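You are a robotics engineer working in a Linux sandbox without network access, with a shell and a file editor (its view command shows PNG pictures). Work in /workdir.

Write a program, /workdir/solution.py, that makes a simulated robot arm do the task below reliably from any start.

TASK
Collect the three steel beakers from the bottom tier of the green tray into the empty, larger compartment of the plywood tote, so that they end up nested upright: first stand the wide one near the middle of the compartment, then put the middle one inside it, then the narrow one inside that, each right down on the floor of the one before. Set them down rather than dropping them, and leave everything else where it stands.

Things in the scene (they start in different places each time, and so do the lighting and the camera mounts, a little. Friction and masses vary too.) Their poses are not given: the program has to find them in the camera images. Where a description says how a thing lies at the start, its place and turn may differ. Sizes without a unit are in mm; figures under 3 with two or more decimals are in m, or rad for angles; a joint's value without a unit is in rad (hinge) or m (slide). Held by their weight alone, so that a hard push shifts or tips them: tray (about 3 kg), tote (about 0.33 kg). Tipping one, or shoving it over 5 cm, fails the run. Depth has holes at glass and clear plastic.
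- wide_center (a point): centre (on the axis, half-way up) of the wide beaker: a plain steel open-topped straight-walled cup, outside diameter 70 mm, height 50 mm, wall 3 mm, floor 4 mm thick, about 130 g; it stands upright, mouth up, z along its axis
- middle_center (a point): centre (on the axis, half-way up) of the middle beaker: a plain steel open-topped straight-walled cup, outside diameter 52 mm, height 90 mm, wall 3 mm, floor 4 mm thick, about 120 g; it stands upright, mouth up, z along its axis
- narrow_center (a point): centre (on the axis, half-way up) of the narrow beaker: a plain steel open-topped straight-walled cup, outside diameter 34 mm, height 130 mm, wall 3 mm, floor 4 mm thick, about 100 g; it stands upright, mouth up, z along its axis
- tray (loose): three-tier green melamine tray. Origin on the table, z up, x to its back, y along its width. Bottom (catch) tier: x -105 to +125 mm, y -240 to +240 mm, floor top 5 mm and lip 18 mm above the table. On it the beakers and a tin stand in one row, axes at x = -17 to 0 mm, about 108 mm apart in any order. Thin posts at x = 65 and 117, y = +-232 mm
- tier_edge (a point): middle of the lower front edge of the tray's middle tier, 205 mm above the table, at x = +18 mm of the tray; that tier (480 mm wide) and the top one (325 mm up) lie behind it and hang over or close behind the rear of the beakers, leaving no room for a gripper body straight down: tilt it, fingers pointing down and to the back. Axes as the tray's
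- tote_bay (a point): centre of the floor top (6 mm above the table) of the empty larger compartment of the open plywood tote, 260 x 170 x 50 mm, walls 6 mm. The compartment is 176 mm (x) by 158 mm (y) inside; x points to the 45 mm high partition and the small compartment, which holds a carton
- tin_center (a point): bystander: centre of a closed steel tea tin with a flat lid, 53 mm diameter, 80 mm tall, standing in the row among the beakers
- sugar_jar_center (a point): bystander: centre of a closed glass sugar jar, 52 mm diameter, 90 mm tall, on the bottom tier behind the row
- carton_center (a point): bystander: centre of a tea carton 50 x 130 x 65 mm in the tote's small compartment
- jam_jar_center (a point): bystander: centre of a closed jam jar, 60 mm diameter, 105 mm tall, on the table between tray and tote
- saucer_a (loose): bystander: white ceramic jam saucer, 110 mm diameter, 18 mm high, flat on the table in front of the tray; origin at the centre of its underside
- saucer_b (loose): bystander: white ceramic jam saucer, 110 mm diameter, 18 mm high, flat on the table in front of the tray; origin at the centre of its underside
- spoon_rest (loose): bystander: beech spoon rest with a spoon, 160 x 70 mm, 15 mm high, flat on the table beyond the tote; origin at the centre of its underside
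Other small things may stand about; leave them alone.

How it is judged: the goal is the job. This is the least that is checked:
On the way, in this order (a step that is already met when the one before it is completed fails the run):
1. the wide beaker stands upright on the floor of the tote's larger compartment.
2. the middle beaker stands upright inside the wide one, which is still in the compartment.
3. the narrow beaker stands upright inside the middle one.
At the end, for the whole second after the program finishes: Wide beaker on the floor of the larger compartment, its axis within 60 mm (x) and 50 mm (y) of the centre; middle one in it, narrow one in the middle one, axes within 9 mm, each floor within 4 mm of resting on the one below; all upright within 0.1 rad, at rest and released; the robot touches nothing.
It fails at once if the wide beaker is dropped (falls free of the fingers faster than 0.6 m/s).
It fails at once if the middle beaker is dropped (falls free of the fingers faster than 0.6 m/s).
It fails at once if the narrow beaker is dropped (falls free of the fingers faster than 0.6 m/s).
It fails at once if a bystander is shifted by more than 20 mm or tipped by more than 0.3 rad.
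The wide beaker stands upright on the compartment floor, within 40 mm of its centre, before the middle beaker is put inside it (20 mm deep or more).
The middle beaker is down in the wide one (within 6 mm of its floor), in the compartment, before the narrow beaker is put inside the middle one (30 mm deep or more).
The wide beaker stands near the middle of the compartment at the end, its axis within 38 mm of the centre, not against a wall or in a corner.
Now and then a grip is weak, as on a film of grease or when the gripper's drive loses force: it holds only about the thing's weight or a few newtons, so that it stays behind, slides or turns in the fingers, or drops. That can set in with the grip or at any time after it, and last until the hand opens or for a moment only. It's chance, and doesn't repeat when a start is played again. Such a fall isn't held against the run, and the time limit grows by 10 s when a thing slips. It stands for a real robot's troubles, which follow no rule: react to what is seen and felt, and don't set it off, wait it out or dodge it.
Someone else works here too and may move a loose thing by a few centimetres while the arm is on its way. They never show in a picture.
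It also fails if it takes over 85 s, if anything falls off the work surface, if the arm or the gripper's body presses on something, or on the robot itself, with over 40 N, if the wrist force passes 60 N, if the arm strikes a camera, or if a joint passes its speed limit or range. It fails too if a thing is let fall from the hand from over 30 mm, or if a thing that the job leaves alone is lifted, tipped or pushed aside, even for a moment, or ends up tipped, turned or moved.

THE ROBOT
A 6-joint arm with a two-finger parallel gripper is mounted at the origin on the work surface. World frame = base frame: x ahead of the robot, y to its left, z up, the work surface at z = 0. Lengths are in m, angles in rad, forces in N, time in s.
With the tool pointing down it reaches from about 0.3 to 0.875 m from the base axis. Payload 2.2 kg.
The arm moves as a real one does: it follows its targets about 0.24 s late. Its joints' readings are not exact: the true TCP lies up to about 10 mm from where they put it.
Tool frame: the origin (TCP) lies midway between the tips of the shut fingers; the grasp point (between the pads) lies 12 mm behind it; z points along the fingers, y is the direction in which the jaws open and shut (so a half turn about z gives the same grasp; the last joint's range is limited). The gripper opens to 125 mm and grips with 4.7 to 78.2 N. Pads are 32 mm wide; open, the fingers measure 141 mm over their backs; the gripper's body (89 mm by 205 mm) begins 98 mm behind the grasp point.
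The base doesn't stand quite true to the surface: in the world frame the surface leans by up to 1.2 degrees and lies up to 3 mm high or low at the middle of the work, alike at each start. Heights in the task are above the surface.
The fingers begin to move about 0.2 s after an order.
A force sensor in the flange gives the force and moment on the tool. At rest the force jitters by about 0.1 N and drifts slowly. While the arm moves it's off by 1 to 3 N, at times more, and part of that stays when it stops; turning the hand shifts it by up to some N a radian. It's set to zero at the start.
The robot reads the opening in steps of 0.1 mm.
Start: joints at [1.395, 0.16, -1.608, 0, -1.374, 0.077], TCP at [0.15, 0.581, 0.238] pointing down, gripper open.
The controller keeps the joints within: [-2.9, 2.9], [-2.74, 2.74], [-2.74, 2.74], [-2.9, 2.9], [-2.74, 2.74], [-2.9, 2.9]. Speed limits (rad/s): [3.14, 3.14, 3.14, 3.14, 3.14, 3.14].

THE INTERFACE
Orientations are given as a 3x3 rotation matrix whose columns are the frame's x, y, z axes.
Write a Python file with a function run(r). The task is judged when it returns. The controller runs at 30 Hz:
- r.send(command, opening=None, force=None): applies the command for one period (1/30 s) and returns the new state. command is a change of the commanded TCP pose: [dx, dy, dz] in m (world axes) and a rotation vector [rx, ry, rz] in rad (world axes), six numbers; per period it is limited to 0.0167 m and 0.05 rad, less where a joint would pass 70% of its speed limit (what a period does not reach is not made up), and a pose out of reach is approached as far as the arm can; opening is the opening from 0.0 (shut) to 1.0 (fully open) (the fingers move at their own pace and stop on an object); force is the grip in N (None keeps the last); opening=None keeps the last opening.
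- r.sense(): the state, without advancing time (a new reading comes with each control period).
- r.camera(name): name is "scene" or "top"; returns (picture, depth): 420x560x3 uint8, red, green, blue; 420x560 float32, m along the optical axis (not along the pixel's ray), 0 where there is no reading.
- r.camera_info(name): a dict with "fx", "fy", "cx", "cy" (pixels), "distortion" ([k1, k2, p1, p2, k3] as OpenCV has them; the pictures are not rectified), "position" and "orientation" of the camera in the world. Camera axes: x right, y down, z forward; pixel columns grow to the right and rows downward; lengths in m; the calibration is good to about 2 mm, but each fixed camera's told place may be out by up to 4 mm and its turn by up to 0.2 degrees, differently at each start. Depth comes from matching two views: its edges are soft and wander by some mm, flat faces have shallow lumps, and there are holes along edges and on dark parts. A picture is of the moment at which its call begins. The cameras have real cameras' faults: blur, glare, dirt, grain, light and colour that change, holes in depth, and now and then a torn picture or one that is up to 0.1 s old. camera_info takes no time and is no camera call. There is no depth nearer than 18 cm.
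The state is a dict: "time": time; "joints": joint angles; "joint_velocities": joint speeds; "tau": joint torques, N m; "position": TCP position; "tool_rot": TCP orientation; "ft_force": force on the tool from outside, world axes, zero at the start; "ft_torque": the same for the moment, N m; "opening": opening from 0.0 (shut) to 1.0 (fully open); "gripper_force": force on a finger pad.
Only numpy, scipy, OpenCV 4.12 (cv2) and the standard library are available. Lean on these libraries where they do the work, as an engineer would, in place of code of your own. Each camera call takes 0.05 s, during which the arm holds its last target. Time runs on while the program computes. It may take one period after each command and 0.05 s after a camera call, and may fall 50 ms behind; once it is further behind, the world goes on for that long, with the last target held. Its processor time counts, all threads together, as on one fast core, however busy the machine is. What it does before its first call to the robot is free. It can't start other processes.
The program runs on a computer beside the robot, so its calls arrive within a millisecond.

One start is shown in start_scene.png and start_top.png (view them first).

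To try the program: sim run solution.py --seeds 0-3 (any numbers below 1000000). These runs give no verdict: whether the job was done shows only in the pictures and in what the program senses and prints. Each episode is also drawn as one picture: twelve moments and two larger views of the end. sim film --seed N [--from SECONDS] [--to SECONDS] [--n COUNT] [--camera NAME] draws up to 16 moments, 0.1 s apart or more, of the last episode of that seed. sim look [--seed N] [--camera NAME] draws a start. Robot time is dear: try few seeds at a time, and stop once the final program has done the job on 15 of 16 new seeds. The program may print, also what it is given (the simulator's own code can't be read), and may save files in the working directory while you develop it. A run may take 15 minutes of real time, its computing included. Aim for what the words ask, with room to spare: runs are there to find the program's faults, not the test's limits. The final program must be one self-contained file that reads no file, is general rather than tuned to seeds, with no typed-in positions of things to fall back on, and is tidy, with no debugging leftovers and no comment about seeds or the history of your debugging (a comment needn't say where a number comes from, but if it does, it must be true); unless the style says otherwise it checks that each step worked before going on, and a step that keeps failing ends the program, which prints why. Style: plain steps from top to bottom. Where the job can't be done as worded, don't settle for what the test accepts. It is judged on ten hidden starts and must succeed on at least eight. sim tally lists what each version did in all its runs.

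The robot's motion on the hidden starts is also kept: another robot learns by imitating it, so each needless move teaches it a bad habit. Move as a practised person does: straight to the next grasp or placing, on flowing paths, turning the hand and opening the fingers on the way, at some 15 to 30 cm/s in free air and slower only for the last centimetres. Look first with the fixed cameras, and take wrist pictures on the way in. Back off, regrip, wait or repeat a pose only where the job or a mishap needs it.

View /workdir/start_scene.png

View /workdir/start_top.png

```bash
cd /workdir; ls -la; sim --help; sim run --help; sim look --help; sim film --help; nproc; python3 -c "import matplotlib; print('mpl')"
```

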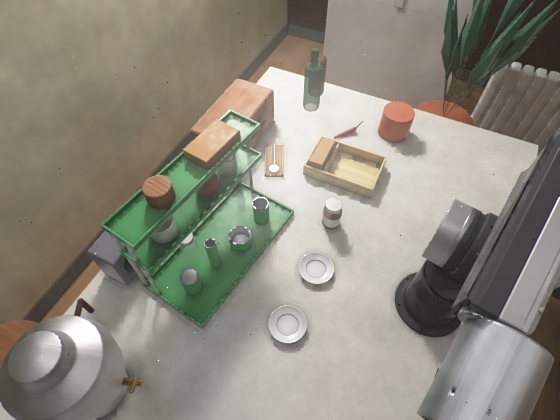

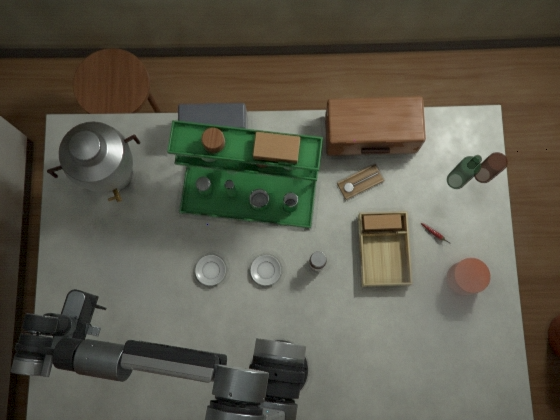

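```text
total 588
drwxr-xr-x  3 agent agent   4096 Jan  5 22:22 .
drwxr-xr-x 23 root  root    4096 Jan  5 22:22 ..
drwxr-xr-x  2 agent agent   4096 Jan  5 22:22 pics
-rw-r--r--  1 agent agent 292987 Jan  1  1970 start_scene.png
-rw-r--r--  1 agent agent 294306 Jan  1  1970 start_top.png
usage: sim [-h] {run,look,film,tally} ...

positional arguments:
  {run,look,film,tally}

options:
  -h, --help            show this help message and exit
usage: sim run [-h] [--seeds SEEDS] [--film] program

positional arguments:
  program

options:
  -h, --help     show this help message and exit
  --seeds SEEDS
  --film
usage: sim look [-h] [--seed SEED] [--camera CAMERA]

options:
  -h, --help       show this help message and exit
  --seed SEED
  --camera CAMERA
usage: sim film [-h] [--seed SEED] [--from START] [--to STOP] [--n N]
                [--camera CAMERA]

options:
  -h, --help       show this help message and exit
  --seed SEED
  --from START
  --to STOP
  --n N
  --camera CAMERA
4
Traceback (most recent call last):
  File "<string>", line 1, in <module>
    import matplotlib; print('mpl')
    ^^^^^^^^^^^^^^^^^
ModuleNotFoundError: No module named 'matplotlib'
```

```bash
cd /workdir; mkdir -p data; cat > grab.py <<'E'
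import numpy as np, pickle, glob
def run(r):
    d={'state':r.sense()}
    for c in ('scene','top'):
        d[c]=dict(info=r.camera_info(c),frames=[])
    for i in range(4):
        for c in ('scene','top'):
            d[c]['frames'].append(r.camera(c))
    n=len(glob.glob('/workdir/data/g*.pkl'))
    import os,time
    name='data/g_%d.pkl'%int(abs(d['top']['info']['position'][0])*1e7)
    pickle.dump(d,open(name,'wb'))
    print(name); print(d['state']); print(d['scene']['info']); print(d['top']['info']); print(r.sense()['time'])
E
time sim run grab.py --seeds 0-5; ls data pics
```

```text
seed 0: ran (1.7 s)
  peaks (forces smoothed over 0.04 s; joint_speed as a share of its limit): {'wrist_N': 0.12, 'joint_speed': 0.0}
  printed:
    data/g_964163.pkl
    {'time': 0.0, 'joints': array([ 1.39478008,  0.1601247 , -1.6180928 ,  0.00245373, -1.3734506 ,
            0.07667007]), 'joint_velocities': array([ 0.00112641, -0.00012978, -0.00261255, -0.00082026, -0.0020122 ,
            0.00017125]), 'tau': array([-1.24013012e-01, -4.32813769e+01,  3.02191850e+01, -1.89844524e+00,
           -1.46356374e-01,  2.70953933e-02]), 'position': array([0.14817215, 0.57609664, 0.23285688]), 'tool_rot': array([[ 0.25046226,  0.96811754, -0.00413309],
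           [ 0.96807231, -0.2504911 , -0.00949767],
           [-0.01023017, -0.00162232, -0.99994635]]), 'ft_force': array([0., 0., 0.]), 'ft_torque': array([-3.80336586e-05, -5.35145728e-04,  3.23715216e-04]), 'gripper_force': 0.0, 'opening': 1.000127959053103}
    {'fx': 380.52, 'fy': 380.03, 'cx': 282.44875, 'cy': 209.47375, 'distortion': array([-5.412e-02,  6.110e-02, -9.800e-04, -9.000e-05, -2.060e-02]), 'position': array([0.19684635, 0.58089344, 1.06339177]), 'orientation': array([[-0.90177771, -0.35763015,  0.24268836],
           [-0.43201428,  0.72940201, -0.53041151],
           [ 0.01267377, -0.58315812, -0.8122598 ]])}
    {'fx': 618.8874999999999, 'fy': 618.8874999999999, 'cx': 287.8125, 'cy': 217.2875, 'distortion': array([0.0956, 0.    , 0.    , 0.    , 0.    ]), 'position': array([ 0.09641636, -0.01450981,  2.1967355 ]), 'orientation': array([[-0.00584485, -0.98203482,  0.18860928],
           [-0.99989629,  0.00325676, -0.01402896],
           [ 0.01316267, -0.18867171, -0.981952  ]])}
    0.4
seed 1: ran (1.7 s)
  peaks (forces smoothed over 0.04 s; joint_speed as a share of its limit): {'wrist_N': 0.12, 'joint_speed': 0.0}
  printed:
    data/g_814611.pkl
    {'time': 0.0, 'joints': array([ 1.39479341,  0.16013692, -1.6181114 ,  0.00244046, -1.37344683,
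            0.07670535]), 'joint_velocities': array([-2.64915591e-04,  8.51009337e-04, -2.31580083e-03, -6.66371700e-05,
            1.85941297e-03,  1.92678280e-03]), 'tau': array([ -0.10934761, -43.37005847,  30.25265656,  -1.88840195,
            -0.07162475,   0.06302161]), 'position': array([0.14816793, 0.5760888 , 0.23284057]), 'tool_rot': array([[ 0.25048094,  0.96811274, -0.00412488],
           [ 0.9680672 , -0.25050975, -0.00952665],
           [-0.0102562 , -0.00160692, -0.99994611]]), 'ft_force': array([0., 0., 0.]), 'ft_torque': array([0.00620264, 0.00413486, 0.00233722]), 'gripper_force': 0.0, 'opening': 1.000127959053103}
    {'fx': 380.52, 'fy': 380.03, 'cx': 282.44875, 'cy': 209.47375, 'distortion': array([-5.412e-02,  6.110e-02, -9.800e-04, -9.000e-05, -2.060e-02]), 'position': array([0.19865042, 0.55842129, 1.02721656]), 'orientation': array([[-0.89277101, -0.37246661,  0.25343351],
           [-0.45037792,  0.72423559, -0.52215184],
           [ 0.01093856, -0.58030288, -0.81432728]])}
    {'fx': 618.8874999999999, 'fy': 618.8874999999999, 'cx': 287.8125, 'cy': 217.2875, 'distortion': array([0.0956, 0.    , 0.    , 0.    , 0.    ]), 'position': array([ 0.08146115, -0.00439704,  2.21930401]), 'orientation': array([[-0.01987143, -0.98110821,  0.19243648],
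           [-0.99977291,  0.01801752, -0.01137927],
           [ 0.00769707, -0.19261891, -0.98124345]])}
    0.4
seed 2: ran (1.7 s)
  peaks (forces smoothed over 0.04 s; joint_speed as a share of its limit): {'wrist_N': 0.12, 'joint_speed': 0.0}
  printed:
    data/g_911473.pkl
    {'time': 0.0, 'joints': array([ 1.39481137,  0.16013738, -1.61810282,  0.00245249, -1.37346134,
            0.07671605]), 'joint_velocities': array([-0.00051581, -0.00040516,  0.00068173,  0.00074302,  0.00088452,
           -0.00130815]), 'tau': array([ -0.12377006, -43.42967122,  30.21654215,  -1.89979343,
            -0.14021991,  -0.04867072]), 'position': array([0.14815274, 0.57609073, 0.23284417]), 'tool_rot': array([[ 0.25047616,  0.96811393, -0.00413745],
           [ 0.96806836, -0.2505051 , -0.00953094],
           [-0.01026349, -0.00161806, -0.99994602]]), 'ft_force': array([0., 0., 0.]), 'ft_torque': array([-9.52176118e-05,  9.01108557e-04,  6.79520062e-04]), 'gripper_force': 0.0, 'opening': 1.000127959053103}
    {'fx': 380.52, 'fy': 380.03, 'cx': 282.44875, 'cy': 209.47375, 'distortion': array([-5.412e-02,  6.110e-02, -9.800e-04, -9.000e-05, -2.060e-02]), 'position': array([0.21675349, 0.58527816, 1.05101755]), 'orientation': array([[-0.92119926, -0.3060177 ,  0.24030209],
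           [-0.38893196,  0.7418862 , -0.54620216],
           [-0.01112928, -0.59662219, -0.80244508]])}
    {'fx': 618.8874999999999, 'fy': 618.8874999999999, 'cx': 287.8125, 'cy': 217.2875, 'distortion': array([0.0956, 0.    , 0.    , 0.    , 0.    ]), 'position': array([0.09114731, 0.01355313, 2.22211171]), 'orientation': array([[ 0.01478235, -0.98144819,  0.19115684],
           [-0.99944205, -0.0202298 , -0.02657709],
           [ 0.0299511 , -0.19065731, -0.98119963]])}
    0.4
seed 3: ran (1.7 s)
  peaks (forces smoothed over 0.04 s; joint_speed as a share of its limit): {'wrist_N': 0.12, 'joint_speed': 0.0}
  printed:
    data/g_1044146.pkl
    {'time': 0.0, 'joints': array([ 1.39479843,  0.16013498, -1.61811614,  0.00245097, -1.37342888,
            0.07669832]), 'joint_velocities': array([-0.00084715,  0.0015016 , -0.00037753,  0.00114352, -0.00073205,
           -0.00083567]), 'tau': array([-1.80372544e-01, -4.35298266e+01,  3.02013064e+01, -1.82392134e+00,
           -1.08306924e-01, -9.65415942e-03]), 'position': array([0.14816187, 0.57609492, 0.23283852]), 'tool_rot': array([[ 0.25047134,  0.96811519, -0.00413233],
           [ 0.96806984, -0.2505002 , -0.00950995],
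           [-0.01024187, -0.00161841, -0.99994624]]), 'ft_force': array([0., 0., 0.]), 'ft_torque': array([-0.004883  ,  0.00076481,  0.00372243]), 'gripper_force': 0.0, 'opening': 1.000127959053103}
    {'fx': 380.52, 'fy': 380.03, 'cx': 282.44875, 'cy': 209.47375, 'distortion': array([-5.412e-02,  6.110e-02, -9.800e-04, -9.000e-05, -2.060e-02]), 'position': array([0.21533078, 0.56940188, 1.05235993]), 'orientation': array([[-0.90792091, -0.34179238,  0.24260584],
           [-0.41911573,  0.73390422, -0.534534  ],
           [ 0.0046502 , -0.58699452, -0.80957755]])}
    {'fx': 618.8874999999999, 'fy': 618.8874999999999, 'cx': 287.8125, 'cy': 217.2875, 'distortion': array([0.0956, 0.    , 0.    , 0.    , 0.    ]), 'position': array([ 0.10441461, -0.00335109,  2.22361946]), 'orientation': array([[ 0.02300993, -0.98446125,  0.1740879 ],
           [-0.99966512, -0.02471914, -0.00765598],
           [ 0.01184032, -0.17385343, -0.98470036]])}
    0.4
seed 4: ran (1.7 s)
  peaks (forces smoothed over 0.04 s; joint_speed as a share of its limit): {'wrist_N': 0.12, 'joint_speed': 0.0}
  printed:
    data/g_821219.pkl
    {'time': 0.0, 'joints': array([ 1.39479656,  0.16013749, -1.61810659,  0.00246167, -1.37344405,
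            0.07669741]), 'joint_velocities': array([-9.95876318e-05,  9.72772120e-04, -1.16998728e-03, -8.80978645e-04,
           -1.26321002e-03,  6.49845600e-04]), 'tau': array([-1.35564161e-01, -4.34821433e+01,  3.02010035e+01, -1.87297468e+00,
           -2.00700575e-01, -3.69635238e-02]), 'position': array([0.14815862, 0.57609385, 0.23284151]), 'tool_rot': array([[ 0.25047425,  0.96811439, -0.0041441 ],
           [ 0.96806899, -0.25050324, -0.00951609],
           [-0.01025077, -0.00162824, -0.99994613]]), 'ft_force': array([0., 0., 0.]), 'ft_torque': array([ 0.00086621, -0.00162009,  0.00758124]), 'gripper_force': 0.0, 'opening': 1.000127959053103}
    {'fx': 380.52, 'fy': 380.03, 'cx': 282.44875, 'cy': 209.47375, 'distortion': array([-5.412e-02,  6.110e-02, -9.800e-04, -9.000e-05, -2.060e-02]), 'position': array([0.21310818, 0.59506178, 1.04996043]), 'orientation': array([[-0.9192404 , -0.32078698,  0.22823845],
           [-0.39368559,  0.74463139, -0.53901368],
           [ 0.00295506, -0.58533735, -0.81078447]])}
    {'fx': 618.8874999999999, 'fy': 618.8874999999999, 'cx': 287.8125, 'cy': 217.2875, 'distortion': array([0.0956, 0.    , 0.    , 0.    , 0.    ]), 'position': array([ 0.08212193, -0.01715283,  2.2237317 ]), 'orientation': array([[ 0.01310961, -0.98110477,  0.19303257],
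           [-0.99988583, -0.01431343, -0.00484304],
           [ 0.00751449, -0.19294704, -0.9811804 ]])}
    0.4
seed 5: ran (1.7 s)
  peaks (forces smoothed over 0.04 s; joint_speed as a share of its limit): {'wrist_N': 0.12, 'joint_speed': 0.0}
  printed:
    data/g_903460.pkl
    {'time': 0.0, 'joints': array([ 1.39479943,  0.16012334, -1.61811006,  0.00243063, -1.37344152,
            0.07668065]), 'joint_velocities': array([ 0.00066702,  0.00261972, -0.0015786 , -0.00177865,  0.0002855 ,
            0.00013962]), 'tau': array([-1.28874766e-01, -4.36060915e+01,  3.01332662e+01, -1.84180430e+00,
           -2.18851614e-01,  3.15292028e-02]), 'position': array([0.14816895, 0.5760933 , 0.2328499 ]), 'tool_rot': array([[ 0.25044939,  0.96812096, -0.0041118 ],
           [ 0.96807559, -0.25047804, -0.00950844],
           [-0.01023524, -0.00159915, -0.99994634]]), 'ft_force': array([0., 0., 0.]), 'ft_torque': array([-0.00729611, -0.00256612, -0.00062246]), 'gripper_force': 0.0, 'opening': 1.000127959053103}
    {'fx': 380.52, 'fy': 380.03, 'cx': 282.44875, 'cy': 209.47375, 'distortion': array([-5.412e-02,  6.110e-02, -9.800e-04, -9.000e-05, -2.060e-02]), 'position': array([0.20217845, 0.56725179, 1.05025622]), 'orientation': array([[-0.87963937, -0.39469435,  0.26542599],
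           [-0.47497715,  0.69944086, -0.53402172],
           [ 0.02512558, -0.59581781, -0.80272651]])}
    {'fx': 618.8874999999999, 'fy': 618.8874999999999, 'cx': 287.8125, 'cy': 217.2875, 'distortion': array([0.0956, 0.    , 0.    , 0.    , 0.    ]), 'position': array([0.09034607, 0.00798458, 2.21045941]), 'orientation': array([[-0.01462335, -0.98241356,  0.18614443],
           [-0.99967759,  0.01049993, -0.0231184 ],
           [ 0.02075733, -0.18642248, -0.98225037]])}
    0.4
6 run
data:
g_1044146.pkl
g_814611.pkl
g_821219.pkl
g_903460.pkl
g_911473.pkl
g_964163.pkl

pics:

real	0m11.883s
user	0m0.034s
sys	0m0.000s
```

```bash
cd /workdir; i=0; for n in 964163 814611 911473 1044146 821219 903460; do mv data/g_$n.pkl data/s$i.pkl; i=$((i+1)); done
cat > v.py <<'E'
import numpy as np, cv2, pickle
def load(s): return pickle.load(open(f'data/s{s}.pkl','rb'))
def rays(info):
    K=np.array([[info['fx'],0,info['cx']],[0,info['fy'],info['cy']],[0,0,1]])
    u,v=np.meshgrid(np.arange(560.),np.arange(420.))
    p=cv2.undistortPoints(np.stack([u,v],-1).reshape(-1,1,2),K,info['distortion']).reshape(420,560,2)
    return np.dstack([p,np.ones((420,560))])@info['orientation'].T
def cloud(info,d): return info['position']+rays(info)*d[...,None]
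def proj(info,P):
    K=np.array([[info['fx'],0,info['cx']],[0,info['fy'],info['cy']],[0,0,1]])
    P=np.asarray(P,float)
    c=(P.reshape(-1,3)-info['position'])@info['orientation']
    return cv2.projectPoints(c,np.zeros(3),np.zeros(3),K,info['distortion'])[0].reshape(P.shape[:-1]+(2,))
def cm(z,lo,hi,ok):
    a=cv2.applyColorMap((np.clip((z-lo)/(hi-lo),0,1)*255).astype(np.uint8),cv2.COLORMAP_TURBO); a[~ok]=0; return a
E
cat > a.py <<'E'
from v import *
d=load(0)
rows=[]
for c,(x0,y0,x1,y1),k in (('scene',(140,120,400,330),4),('top',(160,110,420,300),4)):
    im,dp=d[c]['frames'][0]; P=cloud(d[c]['info'],dp)
    a=im[y0:y1,x0:x1,::-1]; b=cm(P[...,2],-.02,.15,dp>0)[y0:y1,x0:x1]
    rows.append(np.hstack([cv2.resize(a,None,fx=k,fy=k,interpolation=cv2.INTER_CUBIC),cv2.resize(b,None,fx=k,fy=k,interpolation=0)]))
cv2.imwrite('o.png',np.vstack(rows))
ims=[np.vstack([load(s)[c]['frames'][0][0][...,::-1] for c in('scene','top')]) for s in range(6)]
cv2.imwrite('o2.png',np.vstack([np.hstack(ims[:3]),np.hstack(ims[3:])]))
E
python3 a.py
```

View /workdir/o.png

View /workdir/o2.png

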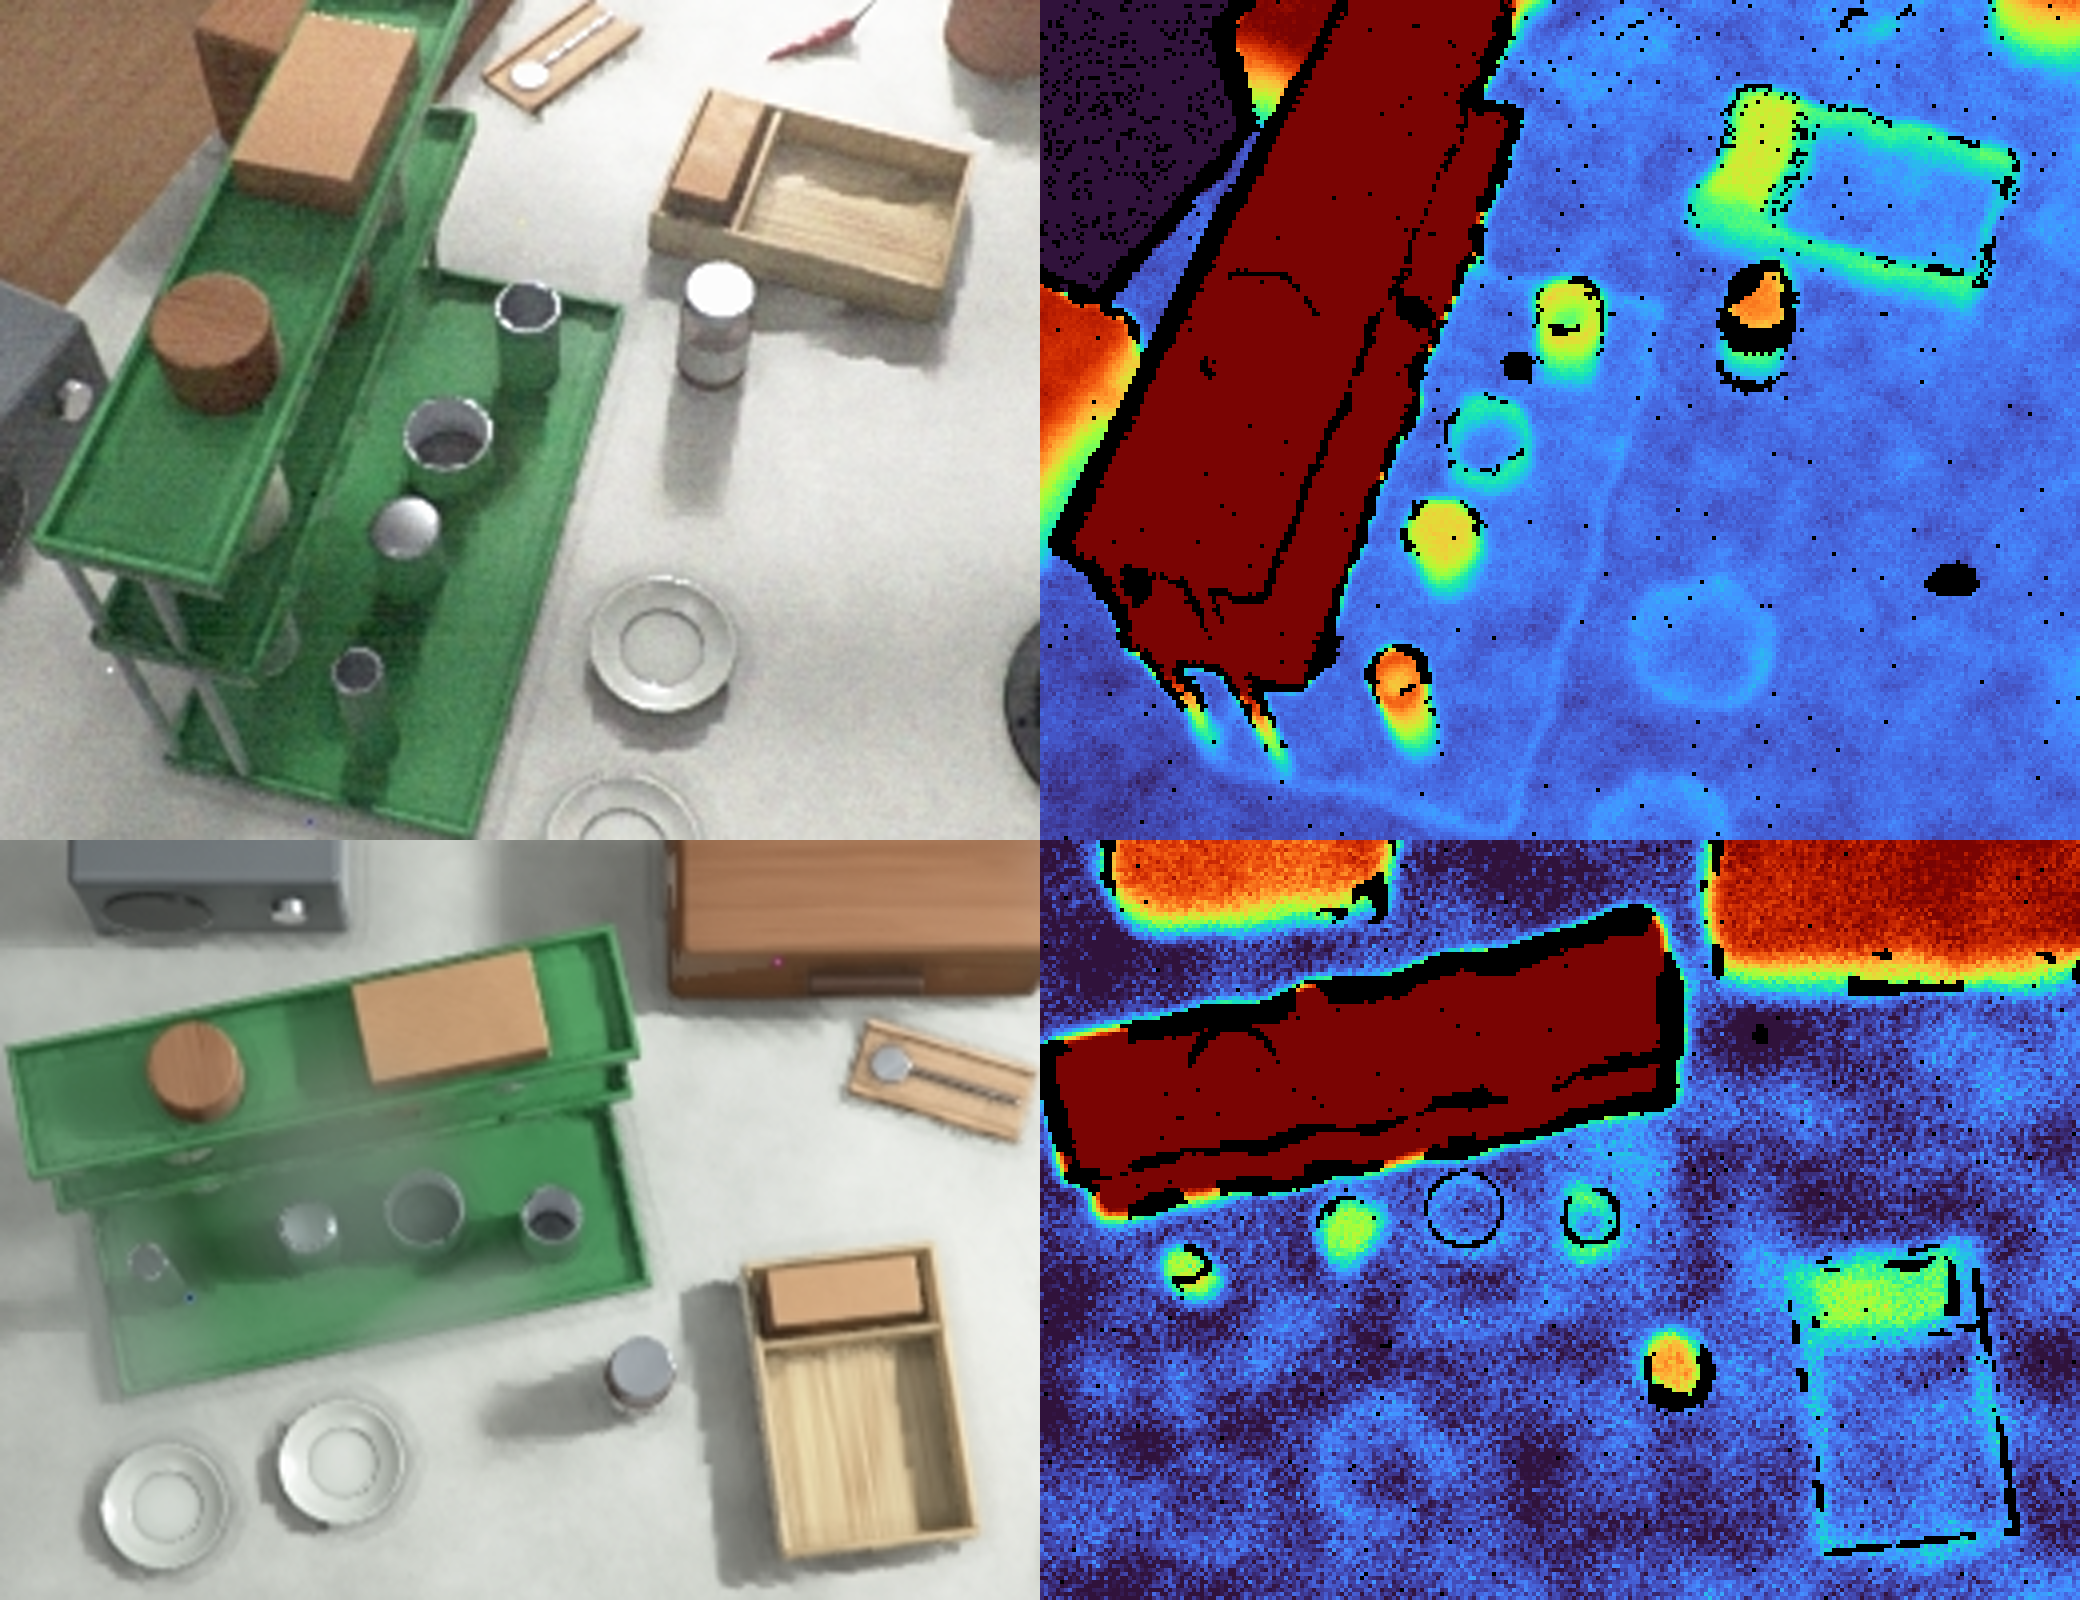

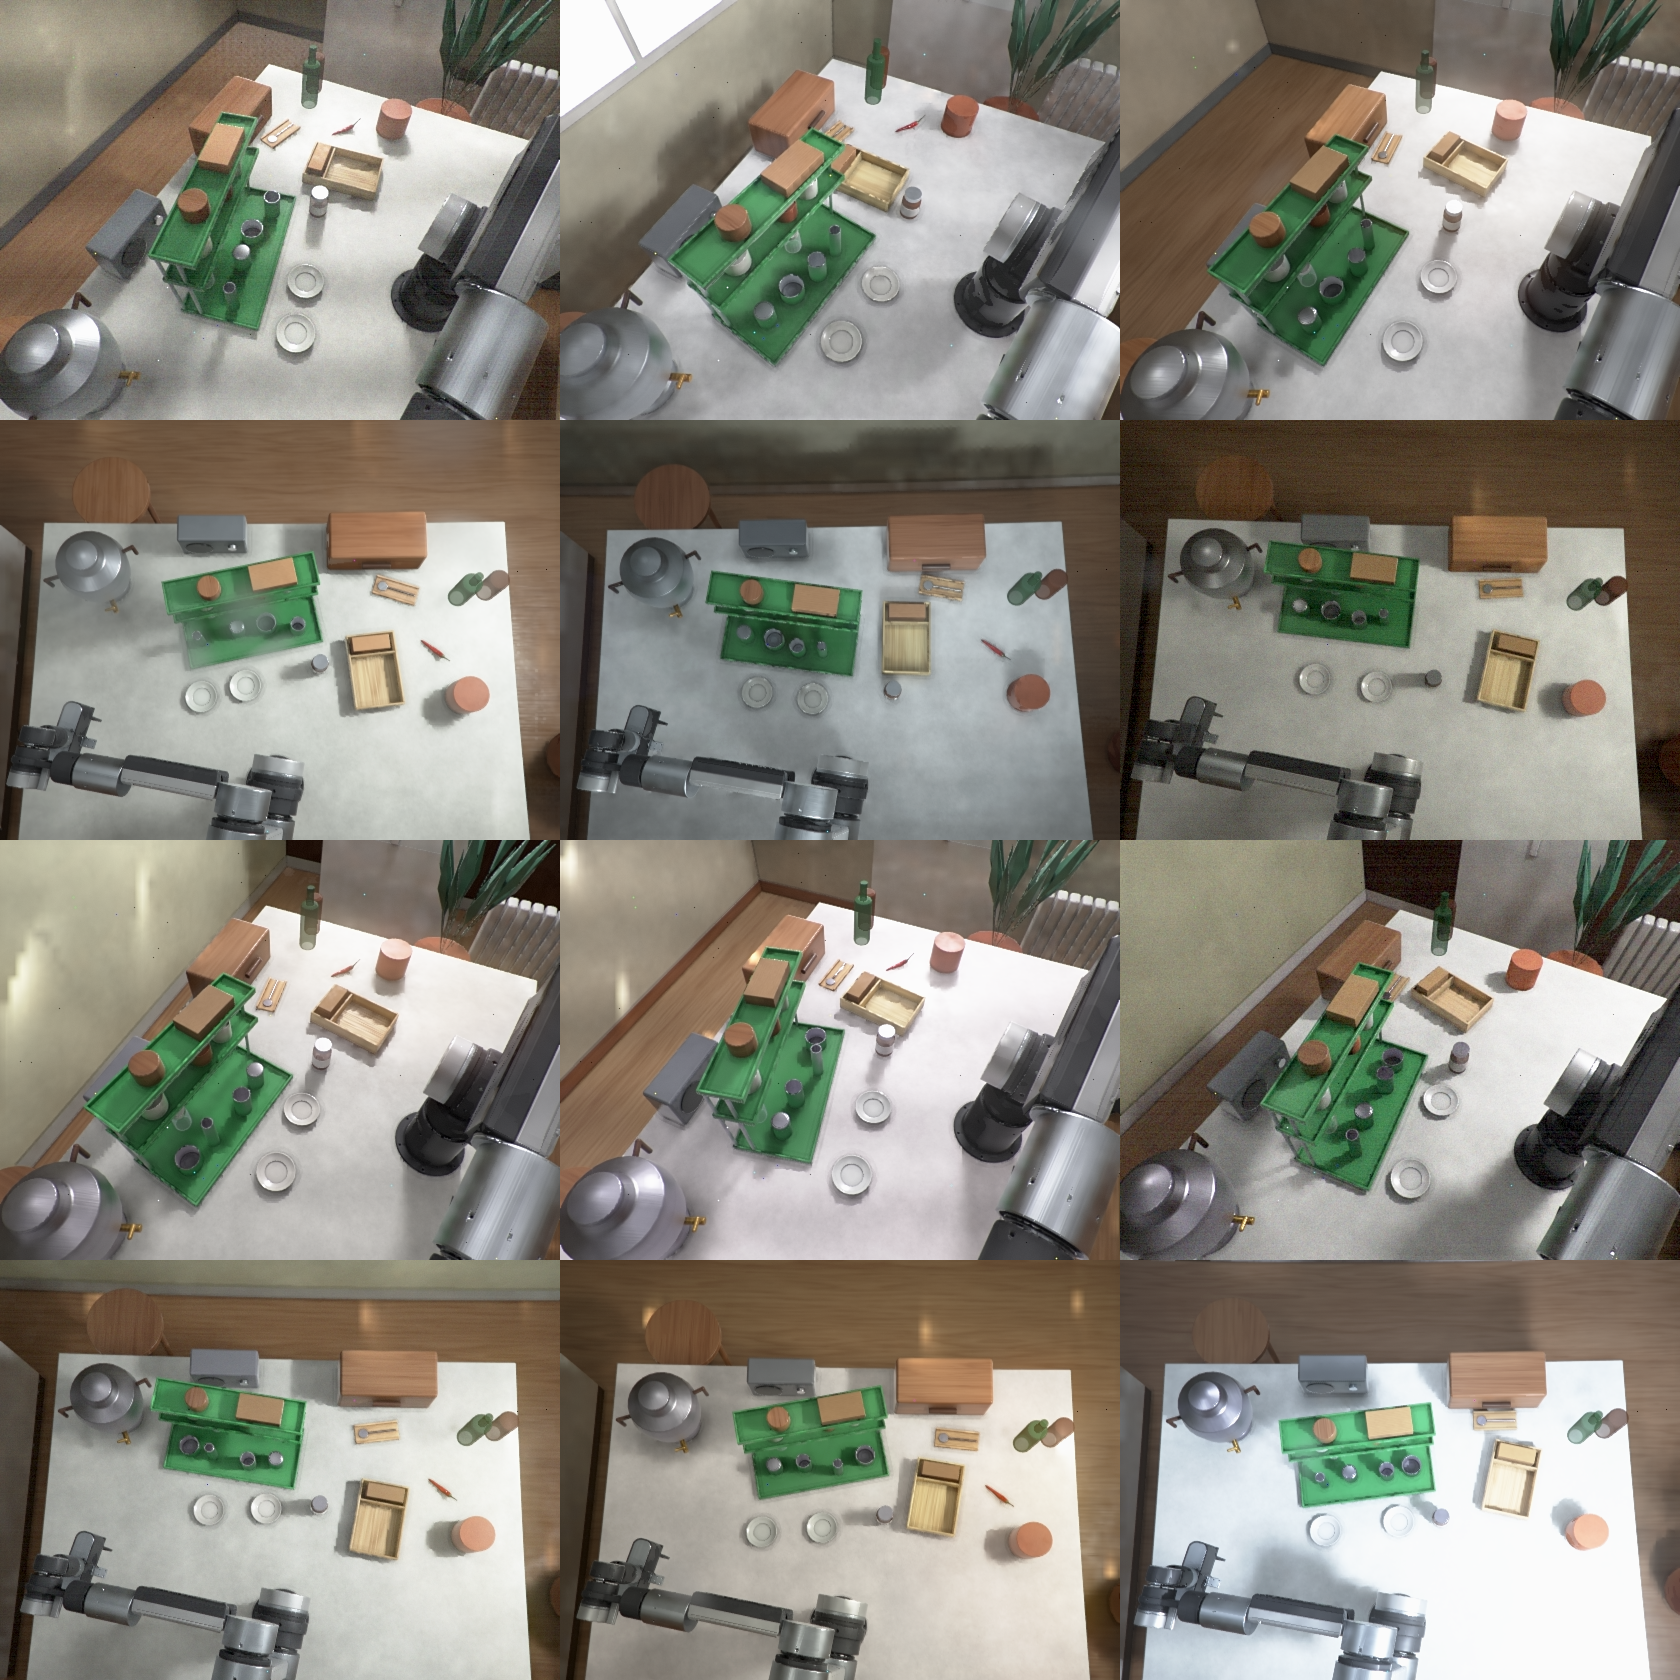

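```bash
cd /workdir; cat > probe.py <<'E'
import numpy as np, pickle
from scipy.spatial.transform import Rotation as Ro
def ori(yaw,t):
    return Ro.from_euler('z',yaw).as_matrix()@np.array([[np.cos(t),0,np.sin(t)],[0,-1,0],[np.sin(t),0,-np.cos(t)]])
def run(r):
    s=r.sense(); C=[s['position'].copy(),s['tool_rot'].copy()]; log=[]; shots=[]
    info={c:r.camera_info(c) for c in('scene','top')}
    def step(p,R,**k):
        s=r.send(np.r_[p-C[0],Ro.from_matrix(R@C[1].T).as_rotvec()],**k); C[:]=[p,R]; log.append((p,R,s))
    def go(p,R,T,**k):
        p0,R0=C; w=Ro.from_matrix(R@R0.T).as_rotvec(); n=int(T*30); p=np.array(p)
        for i in range(1,n+1):
            u=i/n; u=u*u*(3-2*u); step(p0+(p-p0)*u,Ro.from_rotvec(w*u).as_matrix()@R0,**k)
        for i in range(24): step(*C)
        shot()
    def shot(): shots.append(dict(state=r.sense(),scene=[r.camera('scene') for i in range(2)],top=[r.camera('top') for i in range(2)]))
    shot()
    go([.33,.42,.62],ori(.5,1.3),2.5)
    go([.33,.42,.62],ori(.5,1.3)@Ro.from_euler('z',1.3).as_matrix(),1.6,opening=.6)
    go([.40,.2,.2],ori(0,.785),2.8,opening=.7)
    go([.42,-.1,.2],ori(0,.785),1.8,opening=.5)
    go([.42,-.36,.16],ori(0,.785),1.8,opening=0.,force=30)
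    pickle.dump(dict(info=info,log=log,shots=shots),open('data/p_%d.pkl'%int(abs(info['top']['position'][0])*1e7),'wb'))
E
sim run probe.py --seeds 0-2; ls pics data
```

```text
seed 0: ran (17.05 s, 0.05 s of it while the program computed)
  peaks (forces smoothed over 0.04 s; joint_speed as a share of its limit): {'wrist_N': 2.14, 'joint_speed': 0.45}
seed 1: ran (17.0 s)
  peaks (forces smoothed over 0.04 s; joint_speed as a share of its limit): {'wrist_N': 2.2, 'joint_speed': 0.46}
seed 2: ran (17.06 s, 0.06 s of it while the program computed)
  peaks (forces smoothed over 0.04 s; joint_speed as a share of its limit): {'wrist_N': 2.26, 'joint_speed': 0.46}
seed 0 drawn, picture: /workdir/pics/film_9_0.png
seed 1 drawn, picture: /workdir/pics/film_9_1.png
seed 2 drawn, picture: /workdir/pics/film_9_2.png
3 run
data:
p_814611.pkl
p_911473.pkl
p_964163.pkl
s0.pkl
s1.pkl
s2.pkl
s3.pkl
s4.pkl
s5.pkl

pics:
film_9_0.png
film_9_1.png
film_9_2.png
```

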